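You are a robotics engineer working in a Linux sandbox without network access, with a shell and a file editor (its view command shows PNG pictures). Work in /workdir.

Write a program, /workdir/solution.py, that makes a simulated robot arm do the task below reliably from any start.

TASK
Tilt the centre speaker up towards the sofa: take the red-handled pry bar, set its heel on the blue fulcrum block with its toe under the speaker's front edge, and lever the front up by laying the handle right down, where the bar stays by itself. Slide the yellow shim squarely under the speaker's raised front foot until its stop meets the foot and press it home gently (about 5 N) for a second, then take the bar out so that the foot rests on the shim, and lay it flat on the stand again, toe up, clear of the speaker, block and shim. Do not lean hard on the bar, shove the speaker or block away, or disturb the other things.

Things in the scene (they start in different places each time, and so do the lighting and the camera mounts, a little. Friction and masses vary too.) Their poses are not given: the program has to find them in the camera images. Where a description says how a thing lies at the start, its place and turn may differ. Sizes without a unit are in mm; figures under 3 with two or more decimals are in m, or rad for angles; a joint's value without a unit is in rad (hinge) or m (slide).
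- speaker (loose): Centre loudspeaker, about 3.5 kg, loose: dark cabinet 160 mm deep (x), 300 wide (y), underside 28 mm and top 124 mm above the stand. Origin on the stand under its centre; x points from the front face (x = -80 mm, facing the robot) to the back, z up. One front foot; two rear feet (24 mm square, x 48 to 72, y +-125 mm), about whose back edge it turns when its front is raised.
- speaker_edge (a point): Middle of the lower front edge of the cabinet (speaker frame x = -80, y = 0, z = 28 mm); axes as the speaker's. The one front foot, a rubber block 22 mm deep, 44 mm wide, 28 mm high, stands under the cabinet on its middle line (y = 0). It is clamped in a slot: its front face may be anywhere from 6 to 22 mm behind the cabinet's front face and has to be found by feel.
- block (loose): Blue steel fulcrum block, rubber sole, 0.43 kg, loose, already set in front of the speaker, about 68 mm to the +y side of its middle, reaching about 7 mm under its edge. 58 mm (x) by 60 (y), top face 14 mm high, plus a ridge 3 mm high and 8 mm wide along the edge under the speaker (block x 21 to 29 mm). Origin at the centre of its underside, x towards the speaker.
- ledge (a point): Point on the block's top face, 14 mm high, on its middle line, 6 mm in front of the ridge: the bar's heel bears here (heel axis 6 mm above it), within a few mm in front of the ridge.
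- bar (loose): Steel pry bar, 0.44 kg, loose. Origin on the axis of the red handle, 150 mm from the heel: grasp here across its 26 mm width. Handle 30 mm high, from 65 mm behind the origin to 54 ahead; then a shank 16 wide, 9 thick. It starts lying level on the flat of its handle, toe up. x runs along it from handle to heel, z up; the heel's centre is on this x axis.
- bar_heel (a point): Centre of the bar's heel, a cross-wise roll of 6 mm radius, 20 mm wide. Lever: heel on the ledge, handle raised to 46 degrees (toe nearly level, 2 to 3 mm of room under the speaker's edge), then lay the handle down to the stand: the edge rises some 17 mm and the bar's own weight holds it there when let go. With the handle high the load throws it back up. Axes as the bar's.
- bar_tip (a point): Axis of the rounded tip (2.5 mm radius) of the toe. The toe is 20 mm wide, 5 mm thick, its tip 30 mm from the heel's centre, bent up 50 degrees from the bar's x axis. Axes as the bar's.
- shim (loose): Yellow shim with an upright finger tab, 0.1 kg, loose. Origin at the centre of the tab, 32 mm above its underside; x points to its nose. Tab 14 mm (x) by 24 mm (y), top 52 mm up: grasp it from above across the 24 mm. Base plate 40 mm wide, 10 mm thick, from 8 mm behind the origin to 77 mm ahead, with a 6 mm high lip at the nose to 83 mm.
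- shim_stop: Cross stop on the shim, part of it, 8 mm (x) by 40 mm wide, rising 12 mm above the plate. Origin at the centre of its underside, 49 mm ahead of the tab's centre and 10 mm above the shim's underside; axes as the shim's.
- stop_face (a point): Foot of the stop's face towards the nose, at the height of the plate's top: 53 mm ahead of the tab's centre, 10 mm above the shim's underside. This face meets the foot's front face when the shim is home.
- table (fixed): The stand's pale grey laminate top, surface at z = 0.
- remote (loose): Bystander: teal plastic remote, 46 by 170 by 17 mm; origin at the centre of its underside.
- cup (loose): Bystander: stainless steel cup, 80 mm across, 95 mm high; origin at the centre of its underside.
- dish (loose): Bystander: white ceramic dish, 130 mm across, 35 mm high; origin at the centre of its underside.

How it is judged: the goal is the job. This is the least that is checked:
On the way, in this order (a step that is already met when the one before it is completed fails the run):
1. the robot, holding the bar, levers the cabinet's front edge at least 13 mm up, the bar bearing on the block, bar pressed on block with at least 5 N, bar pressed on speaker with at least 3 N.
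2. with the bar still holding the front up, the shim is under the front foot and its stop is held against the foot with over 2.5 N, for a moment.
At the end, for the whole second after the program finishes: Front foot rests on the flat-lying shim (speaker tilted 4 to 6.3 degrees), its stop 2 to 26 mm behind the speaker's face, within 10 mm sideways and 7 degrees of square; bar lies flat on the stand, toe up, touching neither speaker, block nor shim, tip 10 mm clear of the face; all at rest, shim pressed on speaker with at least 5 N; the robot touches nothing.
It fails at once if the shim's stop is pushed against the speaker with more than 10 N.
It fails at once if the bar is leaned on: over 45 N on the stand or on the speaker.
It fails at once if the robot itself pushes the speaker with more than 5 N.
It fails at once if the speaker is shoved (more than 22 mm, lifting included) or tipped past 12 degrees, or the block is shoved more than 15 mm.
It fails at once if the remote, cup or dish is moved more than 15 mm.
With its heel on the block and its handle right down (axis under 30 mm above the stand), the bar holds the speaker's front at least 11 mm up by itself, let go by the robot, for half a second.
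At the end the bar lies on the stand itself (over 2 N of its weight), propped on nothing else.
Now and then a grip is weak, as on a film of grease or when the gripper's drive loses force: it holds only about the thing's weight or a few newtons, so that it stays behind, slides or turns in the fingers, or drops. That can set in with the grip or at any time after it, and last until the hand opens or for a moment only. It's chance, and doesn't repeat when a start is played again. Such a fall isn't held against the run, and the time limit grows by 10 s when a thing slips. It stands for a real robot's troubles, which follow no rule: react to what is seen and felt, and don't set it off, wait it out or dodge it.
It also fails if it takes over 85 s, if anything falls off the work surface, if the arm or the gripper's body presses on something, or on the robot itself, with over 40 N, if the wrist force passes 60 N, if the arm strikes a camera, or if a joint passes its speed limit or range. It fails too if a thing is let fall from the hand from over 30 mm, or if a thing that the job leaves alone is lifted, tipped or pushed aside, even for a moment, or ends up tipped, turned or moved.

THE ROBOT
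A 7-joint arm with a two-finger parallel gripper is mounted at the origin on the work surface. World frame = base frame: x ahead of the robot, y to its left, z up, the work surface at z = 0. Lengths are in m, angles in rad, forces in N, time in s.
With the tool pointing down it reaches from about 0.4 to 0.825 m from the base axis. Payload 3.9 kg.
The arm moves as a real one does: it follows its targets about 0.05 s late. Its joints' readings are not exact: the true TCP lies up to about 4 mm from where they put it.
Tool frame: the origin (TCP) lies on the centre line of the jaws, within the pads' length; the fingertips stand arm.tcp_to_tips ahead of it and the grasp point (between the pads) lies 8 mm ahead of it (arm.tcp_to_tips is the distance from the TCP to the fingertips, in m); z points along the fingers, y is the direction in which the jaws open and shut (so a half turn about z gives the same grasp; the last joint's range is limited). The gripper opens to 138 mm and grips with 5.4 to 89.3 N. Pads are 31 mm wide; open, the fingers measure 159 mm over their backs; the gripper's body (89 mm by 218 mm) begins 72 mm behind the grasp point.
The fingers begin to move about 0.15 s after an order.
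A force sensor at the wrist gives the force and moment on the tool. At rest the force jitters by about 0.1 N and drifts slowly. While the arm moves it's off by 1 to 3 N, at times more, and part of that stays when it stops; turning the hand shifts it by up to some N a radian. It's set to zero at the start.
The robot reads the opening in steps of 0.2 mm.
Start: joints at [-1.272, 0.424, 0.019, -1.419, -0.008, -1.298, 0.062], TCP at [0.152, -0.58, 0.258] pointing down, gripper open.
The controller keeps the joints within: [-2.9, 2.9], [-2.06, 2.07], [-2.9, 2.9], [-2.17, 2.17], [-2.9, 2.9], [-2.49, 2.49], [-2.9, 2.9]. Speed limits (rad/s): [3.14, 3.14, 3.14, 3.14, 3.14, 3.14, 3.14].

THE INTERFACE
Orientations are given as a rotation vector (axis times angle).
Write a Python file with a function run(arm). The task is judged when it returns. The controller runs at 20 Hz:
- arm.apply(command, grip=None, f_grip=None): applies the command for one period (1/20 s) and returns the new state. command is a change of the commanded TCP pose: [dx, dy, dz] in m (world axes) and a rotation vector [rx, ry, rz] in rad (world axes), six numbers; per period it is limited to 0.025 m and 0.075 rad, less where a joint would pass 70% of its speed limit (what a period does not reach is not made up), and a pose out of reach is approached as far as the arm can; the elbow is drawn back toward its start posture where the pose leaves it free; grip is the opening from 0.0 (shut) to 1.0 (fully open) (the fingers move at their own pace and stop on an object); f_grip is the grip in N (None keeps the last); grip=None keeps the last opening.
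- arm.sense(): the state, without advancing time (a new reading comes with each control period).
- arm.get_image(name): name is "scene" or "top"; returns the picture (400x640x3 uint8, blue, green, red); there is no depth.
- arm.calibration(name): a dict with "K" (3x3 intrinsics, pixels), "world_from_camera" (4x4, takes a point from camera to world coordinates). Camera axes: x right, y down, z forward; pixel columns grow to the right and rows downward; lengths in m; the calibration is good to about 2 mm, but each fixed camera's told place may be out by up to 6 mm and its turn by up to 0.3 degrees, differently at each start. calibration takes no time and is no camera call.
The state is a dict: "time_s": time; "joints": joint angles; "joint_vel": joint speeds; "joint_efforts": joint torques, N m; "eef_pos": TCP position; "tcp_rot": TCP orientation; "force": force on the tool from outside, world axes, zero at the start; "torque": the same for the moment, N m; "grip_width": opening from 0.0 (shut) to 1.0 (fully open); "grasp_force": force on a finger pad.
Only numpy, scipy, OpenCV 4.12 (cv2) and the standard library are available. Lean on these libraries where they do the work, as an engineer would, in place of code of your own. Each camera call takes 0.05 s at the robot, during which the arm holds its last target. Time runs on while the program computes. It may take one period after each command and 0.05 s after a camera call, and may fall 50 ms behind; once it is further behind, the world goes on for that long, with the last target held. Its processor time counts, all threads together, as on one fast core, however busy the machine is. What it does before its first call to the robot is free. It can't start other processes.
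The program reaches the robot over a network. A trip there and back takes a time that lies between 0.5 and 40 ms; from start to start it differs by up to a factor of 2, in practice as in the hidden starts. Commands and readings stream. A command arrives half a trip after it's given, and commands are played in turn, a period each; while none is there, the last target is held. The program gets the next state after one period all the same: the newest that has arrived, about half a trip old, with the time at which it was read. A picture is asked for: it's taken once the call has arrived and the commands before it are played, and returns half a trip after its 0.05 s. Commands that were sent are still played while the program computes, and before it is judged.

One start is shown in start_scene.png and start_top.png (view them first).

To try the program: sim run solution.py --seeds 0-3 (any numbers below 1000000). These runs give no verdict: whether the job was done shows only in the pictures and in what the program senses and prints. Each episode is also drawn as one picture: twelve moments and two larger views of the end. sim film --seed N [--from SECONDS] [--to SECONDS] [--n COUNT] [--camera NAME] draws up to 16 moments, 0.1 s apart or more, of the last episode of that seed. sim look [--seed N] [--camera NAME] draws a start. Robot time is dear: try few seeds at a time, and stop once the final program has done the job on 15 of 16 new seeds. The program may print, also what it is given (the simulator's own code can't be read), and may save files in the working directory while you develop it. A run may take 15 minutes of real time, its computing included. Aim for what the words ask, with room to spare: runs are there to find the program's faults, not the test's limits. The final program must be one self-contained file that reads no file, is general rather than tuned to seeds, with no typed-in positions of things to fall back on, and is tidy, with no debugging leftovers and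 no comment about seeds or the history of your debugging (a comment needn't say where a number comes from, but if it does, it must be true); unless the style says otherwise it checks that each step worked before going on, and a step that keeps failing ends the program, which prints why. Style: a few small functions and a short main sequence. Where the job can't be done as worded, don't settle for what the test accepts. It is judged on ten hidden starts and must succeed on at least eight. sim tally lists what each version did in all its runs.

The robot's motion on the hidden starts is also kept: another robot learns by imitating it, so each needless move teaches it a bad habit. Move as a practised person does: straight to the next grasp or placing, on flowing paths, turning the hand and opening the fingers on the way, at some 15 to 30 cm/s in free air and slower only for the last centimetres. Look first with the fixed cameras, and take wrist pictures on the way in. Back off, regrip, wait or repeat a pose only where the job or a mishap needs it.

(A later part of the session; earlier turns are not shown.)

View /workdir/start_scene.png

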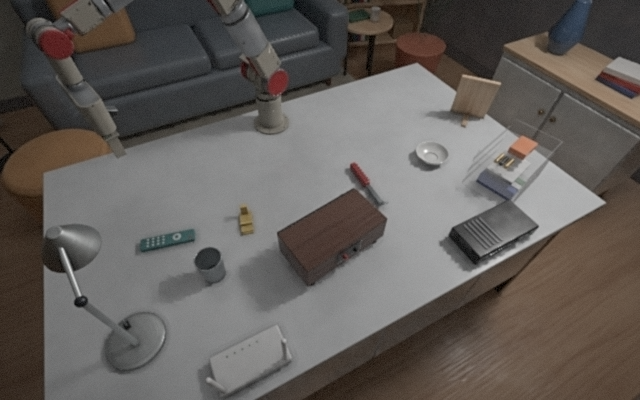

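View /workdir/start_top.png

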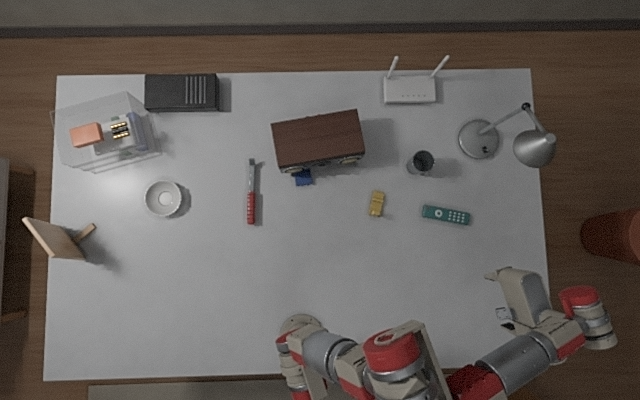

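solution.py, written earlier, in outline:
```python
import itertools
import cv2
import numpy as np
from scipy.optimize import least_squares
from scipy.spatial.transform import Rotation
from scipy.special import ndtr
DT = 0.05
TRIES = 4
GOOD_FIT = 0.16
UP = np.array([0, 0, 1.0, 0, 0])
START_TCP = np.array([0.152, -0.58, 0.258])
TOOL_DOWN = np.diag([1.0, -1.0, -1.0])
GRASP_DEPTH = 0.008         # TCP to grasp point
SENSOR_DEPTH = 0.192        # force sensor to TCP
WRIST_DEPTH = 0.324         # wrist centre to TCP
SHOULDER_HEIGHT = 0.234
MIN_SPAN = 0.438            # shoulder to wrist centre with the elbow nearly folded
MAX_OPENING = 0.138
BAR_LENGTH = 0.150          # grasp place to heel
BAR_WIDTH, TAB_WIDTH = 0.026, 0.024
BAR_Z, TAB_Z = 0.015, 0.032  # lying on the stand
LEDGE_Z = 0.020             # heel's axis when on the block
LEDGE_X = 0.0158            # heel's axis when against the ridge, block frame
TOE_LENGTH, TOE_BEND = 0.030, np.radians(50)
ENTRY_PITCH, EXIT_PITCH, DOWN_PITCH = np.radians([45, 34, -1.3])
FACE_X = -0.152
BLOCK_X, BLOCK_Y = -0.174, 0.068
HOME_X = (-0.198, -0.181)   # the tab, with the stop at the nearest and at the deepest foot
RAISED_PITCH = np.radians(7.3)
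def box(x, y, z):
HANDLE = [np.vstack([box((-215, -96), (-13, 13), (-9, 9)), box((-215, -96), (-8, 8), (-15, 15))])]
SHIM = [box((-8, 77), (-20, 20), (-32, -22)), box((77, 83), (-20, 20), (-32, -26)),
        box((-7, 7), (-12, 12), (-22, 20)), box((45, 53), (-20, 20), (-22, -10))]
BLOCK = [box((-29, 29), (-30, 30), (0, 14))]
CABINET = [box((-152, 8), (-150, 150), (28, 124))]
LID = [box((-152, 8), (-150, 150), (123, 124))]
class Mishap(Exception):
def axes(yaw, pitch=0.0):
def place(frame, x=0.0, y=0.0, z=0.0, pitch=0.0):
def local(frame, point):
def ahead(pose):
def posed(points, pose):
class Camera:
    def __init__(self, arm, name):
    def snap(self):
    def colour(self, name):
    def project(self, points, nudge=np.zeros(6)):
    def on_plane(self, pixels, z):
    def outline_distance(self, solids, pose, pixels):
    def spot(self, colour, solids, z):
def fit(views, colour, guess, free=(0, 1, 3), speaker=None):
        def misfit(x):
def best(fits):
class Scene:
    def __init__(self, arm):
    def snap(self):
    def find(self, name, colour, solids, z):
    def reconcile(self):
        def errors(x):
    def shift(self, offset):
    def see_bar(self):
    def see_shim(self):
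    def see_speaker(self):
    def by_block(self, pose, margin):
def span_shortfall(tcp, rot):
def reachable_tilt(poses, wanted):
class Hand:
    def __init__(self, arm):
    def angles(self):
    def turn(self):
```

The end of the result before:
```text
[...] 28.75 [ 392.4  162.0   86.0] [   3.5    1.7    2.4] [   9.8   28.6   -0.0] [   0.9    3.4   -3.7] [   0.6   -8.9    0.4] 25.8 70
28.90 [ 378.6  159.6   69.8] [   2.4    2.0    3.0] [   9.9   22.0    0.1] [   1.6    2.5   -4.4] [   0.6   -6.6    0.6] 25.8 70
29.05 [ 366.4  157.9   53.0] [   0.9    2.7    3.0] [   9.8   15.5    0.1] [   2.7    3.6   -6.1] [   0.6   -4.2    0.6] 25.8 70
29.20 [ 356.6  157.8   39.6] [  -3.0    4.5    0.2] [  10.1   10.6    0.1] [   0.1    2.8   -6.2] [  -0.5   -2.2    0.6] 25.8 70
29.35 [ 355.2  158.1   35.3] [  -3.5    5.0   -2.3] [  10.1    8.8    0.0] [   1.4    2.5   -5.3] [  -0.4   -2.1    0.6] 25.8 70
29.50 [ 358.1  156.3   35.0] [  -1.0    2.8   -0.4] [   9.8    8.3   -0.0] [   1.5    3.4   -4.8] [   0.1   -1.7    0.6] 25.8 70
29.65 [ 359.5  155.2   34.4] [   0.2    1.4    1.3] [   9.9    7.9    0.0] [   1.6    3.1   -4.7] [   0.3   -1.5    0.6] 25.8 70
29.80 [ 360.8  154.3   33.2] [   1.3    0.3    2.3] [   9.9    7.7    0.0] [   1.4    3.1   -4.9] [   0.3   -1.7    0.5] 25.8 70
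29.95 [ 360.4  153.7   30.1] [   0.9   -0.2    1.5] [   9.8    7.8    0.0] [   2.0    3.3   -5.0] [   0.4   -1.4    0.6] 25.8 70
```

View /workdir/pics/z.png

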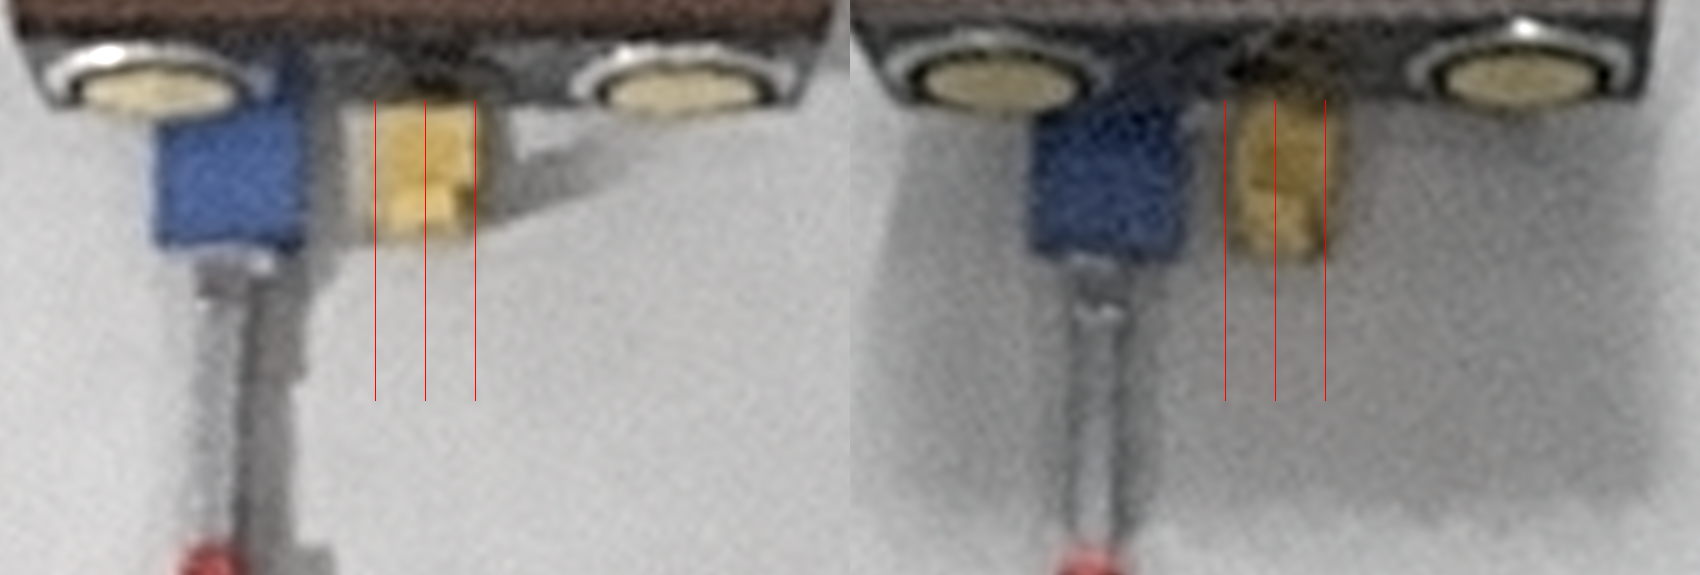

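```bash
cd /workdir; cat > mc.py <<'E'
import numpy as np, solution as S, pickle, glob
rng=np.random.default_rng(0)
a=np.linspace(0,2*np.pi,24,endpoint=False)
ring=np.c_[.0445*np.cos(a),.0445*np.sin(a)+.0645*np.sign(np.sin(a)+1e-9)]
body=np.vstack([np.c_[ring,np.full(24,z)] for z in (.072,.09,.11)])
def clear(spk,g):
    P=(S.posed(body,g)-spk[:3])@S.axes(*spk[3:])
    d=np.abs(P-[-.072,0,.076])-[.08,.15,.048]
    return (np.linalg.norm(np.maximum(d,0),axis=1)+np.minimum(d.max(1),0)).min()
def case(spk,shim):
    r=S.place(spk,-.01,.004,pitch=.127); r[3]+=.05
    g=S.place(shim,-.005,z=.041); g[4]=S.reachable_tilt([g,S.place(r,S.FACE_X-.11,z=.041)],-.14)
    h=S.place(r,S.HOME_X[1]-.005,z=.041,pitch=g[4])
    return clear(r,g),clear(r,h),g[4]
class A:
    def __init__(s,d): s.d=d
    def calibration(s,n): return s.d[n+'_cal']
    def get_image(s,n): return s.d[n][0]
W=[]
for fn in sorted(glob.glob('data/*.pkl')):
    s=S.Scene(A(pickle.load(open(fn,'rb')))); c=S.place(s.speaker,-.072); b=S.place(s.bar,-.15)
    W.append([*c[[0,1,3]],s.shim[0],abs(s.shim[1]),s.shim[3],b[0],abs(b[1]),b[3],*case(s.speaker,s.shim)])
W=np.array(W); np.set_printoptions(precision=3,suppress=True,linewidth=200); print(W.min(0),W.max(0),sep='\n'); print(np.sort(W[:,9])[:6])
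R=[]
for i in range(4000):
    spk=S.place(np.array([rng.uniform(.655,.77),rng.uniform(-.15,.15),0,rng.uniform(-.21,.21),0]),.072)
    shim=np.array([rng.uniform(.39,.57),rng.choice([-1,1])*rng.uniform(.2,.37),.032,rng.uniform(-.6,.6),0])
    x,y=S.local(spk,S.posed(np.vstack(S.SHIM),shim)).T
    if ((x>-.157)&(abs(y)<.155)).any() or np.hypot(*shim[:2])<.46: continue
    R.append(case(spk,shim))
R=np.array(R); print([(t,(R[:,0]<t).mean().round(3)) for t in (0,.005,.012)],np.percentile(R[:,1],[0,5,50]),np.percentile(R[:,2],[50,95,100]))
E
python3 mc.py
cat > ed.py <<'E'
import numpy as np, solution as S, pickle, glob, cv2
from solution import *
np.set_printoptions(precision=1,suppress=True,linewidth=200)
def square_up(cam,pose):
    grey=np.log(cam.picture.mean(2)+20)
    slope=cv2.magnitude(cv2.Scharr(grey,cv2.CV_32F,1,0),cv2.Scharr(grey,cv2.CV_32F,0,1))
    pixels=np.argwhere(slope>1.0)[:,::-1]
    pixels=pixels[local(pose,cam.on_plane(pixels,.124))[:,0]>FACE_X+.03]
    for _ in range(3):
        near=pixels[abs(cam.outline_distance(CABINET,pose,pixels))<2.2]
        w=slope[near[:,1],near[:,0]]
        f=lambda x:w*(cam.outline_distance(CABINET,pose+np.r_[x[:2],0,x[2],0],near)-x[3])
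        x=least_squares(f,np.zeros(4),x_scale=[.003,.003,.01,1]).x
        pose=pose+np.r_[x[:2],0,x[2],0]
    return pose,x[3]
WOOD=[np.vstack([LID[0],box((-122,8),(-150,150),(28,29))])]
class A:
    k=0
    def __init__(s,d): s.d=d
    def calibration(s,n): return s.d[n+'_cal'] if 'top' in s.d else s.d['cal'][n]
    def get_image(s,n): return s.d[n][0] if 'top' in s.d else [i[2] for i in s.d['I'] if i[1]==n][s.k]
rel=lambda a,b:np.r_[local(place(a,-.14),place(b,-.14))*1000,(b-a)[3]*57.3]
for fn in sorted(glob.glob('data/*.pkl')):
    s=S.Scene(A(pickle.load(open(fn,'rb')))); e,sw=square_up(s.top,s.speaker)
    w,m=fit([(s.top,WOOD)],'brown',s.speaker)
    print(fn,'lid',rel(e,s.speaker),'wood',rel(e,w),'%.2f swell %.2f'%(m,sw))
for fn in ('550186','375126'):
    a=A(pickle.load(open('logs/%s.pkl'%fn,'rb'))); s=S.Scene(a); e0,_=square_up(s.top,s.speaker)
    for a.k,t in((1,.127),(-1,.085)):
        s.snap(); l=fit([(s.top,LID)],'brown',np.r_[s.speaker[:4],t])[0]; e,sw=square_up(s.top,l); print(fn,rel(e0,e),'lid',rel(e,l),sw)
E
python3 ed.py
```

```text
[ 0.656 -0.139 -0.196  0.34   0.13  -0.728  0.351  0.166 -0.475  0.057  0.007 -0.14 ]
[ 0.769  0.15   0.193  0.562  0.366  0.483  0.553  0.362  0.6    0.285  0.014 -0.05 ]
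[0.057 0.061 0.069 0.09  0.11  0.111]
[(0, np.float64(0.007)), (0.005, np.float64(0.009)), (0.012, np.float64(0.011))] [0.01  0.012 0.014] [-0.14 -0.12 -0.09]
data/g0_84073.pkl lid [ 1.3  0.3 -0.2] wood [ 1.5  0.3 -0.2] 0.11 swell -0.37
data/g1_2804.pkl lid [ 1.7  0.2 -0. ] wood [ 1.8  0.2 -0.1] 0.12 swell -0.42
data/g2_3205.pkl lid [ 1.7  0.3 -0.1] wood [ 1.9  0.3 -0.1] 0.10 swell -0.38
data/g3_3906.pkl lid [ 1.3  0.3 -0.1] wood [ 1.3  0.3 -0.1] 0.13 swell -0.49
data/g4_4314.pkl lid [ 2.7  0.8 -0.4] wood [ 2.7  0.9 -0.4] 0.19 swell -0.52
data/g5_9981.pkl lid [ 1.9  0.2 -0.1] wood [ 1.9  0.2 -0.1] 0.16 swell -0.45
data/g6_10290.pkl lid [ 2.  -0.9 -0.3] wood [ 1.9 -0.8 -0.3] 0.13 swell -0.42
data/g7_10785.pkl lid [ 1.7 -0.4 -0.1] wood [ 1.8  0.3 -0.2] 0.11 swell -0.33
data/h420148.pkl lid [ 1.9 -0.  -0. ] wood [ 2.  -0.1 -0.1] 0.13 swell -0.37
data/h444742.pkl lid [ 1.3 -0.  -0. ] wood [ 1.2 -0.  -0. ] 0.11 swell -0.45
data/h449313.pkl lid [ 2.9 -0.2 -0.1] wood [ 2.9 -0.2 -0.1] 0.13 swell -0.46
data/h450674.pkl lid [ 1.5 -0.4 -0.1] wood [ 1.4 -0.4 -0.1] 0.14 swell -0.81
data/h478785.pkl lid [ 1.3 -0.2 -0.1] wood [ 1.5 -0.2 -0.1] 0.12 swell -0.58
data/h484224.pkl lid [ 2.6  0.5 -0.2] wood [ 2.4  0.3 -0.3] 0.13 swell -0.46
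data/h484478.pkl lid [ 1.4  0.6 -0. ] wood [ 1.4  0.5 -0.1] 0.12 swell -0.32
data/h492573.pkl lid [ 1.8 -0.   0. ] wood [ 2.1 -0.   0. ] 0.12 swell -0.50
data/h510553.pkl lid [ 2.2 -0.3 -0.2] wood [ 2.  -0.3 -0.2] 0.13 swell -0.64
data/h571005.pkl lid [ 2.9 -3.  -0.3] wood [ 2.9 -1.1 -0.3] 0.16 swell -0.33
data/h581672.pkl lid [ 1.  -1.7 -0.2] wood [ 0.9  0.1 -0.2] 0.11 swell -0.82
data/h595281.pkl lid [ 1.6 -0.2 -0.1] wood [ 1.5 -0.1 -0.1] 0.11 swell -0.61
data/h602591.pkl lid [ 1.8  0.3 -0.1] wood [ 1.9  0.6 -0.2] 0.12 swell -0.41
data/h686674.pkl lid [ 2.3  0.1 -0.1] wood [ 2.4  0.  -0.1] 0.14 swell -0.49
data/h692232.pkl lid [ 1.5 -0.6 -0.1] wood [ 1.5  0.4 -0.1] 0.13 swell -0.45
data/h693522.pkl lid [ 2.6 -0.1 -0.2] wood [ 2.8 -0.  -0.2] 0.13 swell -0.13
data/h694654.pkl lid [ 2.   0.1 -0.1] wood [ 1.8  0.1 -0.1] 0.10 swell -0.41
data/h698866.pkl lid [1.9 0.1 0. ] wood [ 1.9  0.  -0. ] 0.11 swell -0.42
data/h710854.pkl lid [ 1.9 -0.7 -0.2] wood [ 2.1 -0.6 -0.1] 0.13 swell -0.55
data/h717999.pkl lid [ 2.4 -0.2 -0.2] wood [ 2.7 -0.2 -0.2] 0.12 swell -0.36
data/h734694.pkl lid [ 1.9  0.2 -0. ] wood [1.7 0.2 0. ] 0.13 swell -0.59
data/h740420.pkl lid [ 2.2  0.1 -0.1] wood [ 2.   0.  -0.1] 0.13 swell -0.62
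data/h743193.pkl lid [ 2.6  0.1 -0.1] wood [ 2.5  0.  -0.1] 0.13 swell -0.49
data/h755247.pkl lid [ 2.6  0.1 -0.1] wood [ 2.4  0.2 -0.1] 0.12 swell -0.42
550186 [-10.   -2.8   2.6] lid [ 1.6  0.2 -0.1] -0.378237260324552
550186 [-9.9 -2.4  2.4] lid [ 1.7  0.4 -0.2] -0.3731611877689391
375126 [-8.4 -2.4  2.3] lid [ 2.2  1.7 -0.4] -0.4439996772266235
375126 [-8.5 -2.2  2.1] lid [ 2.1  1.6 -0.5] -0.4845457327997404
```

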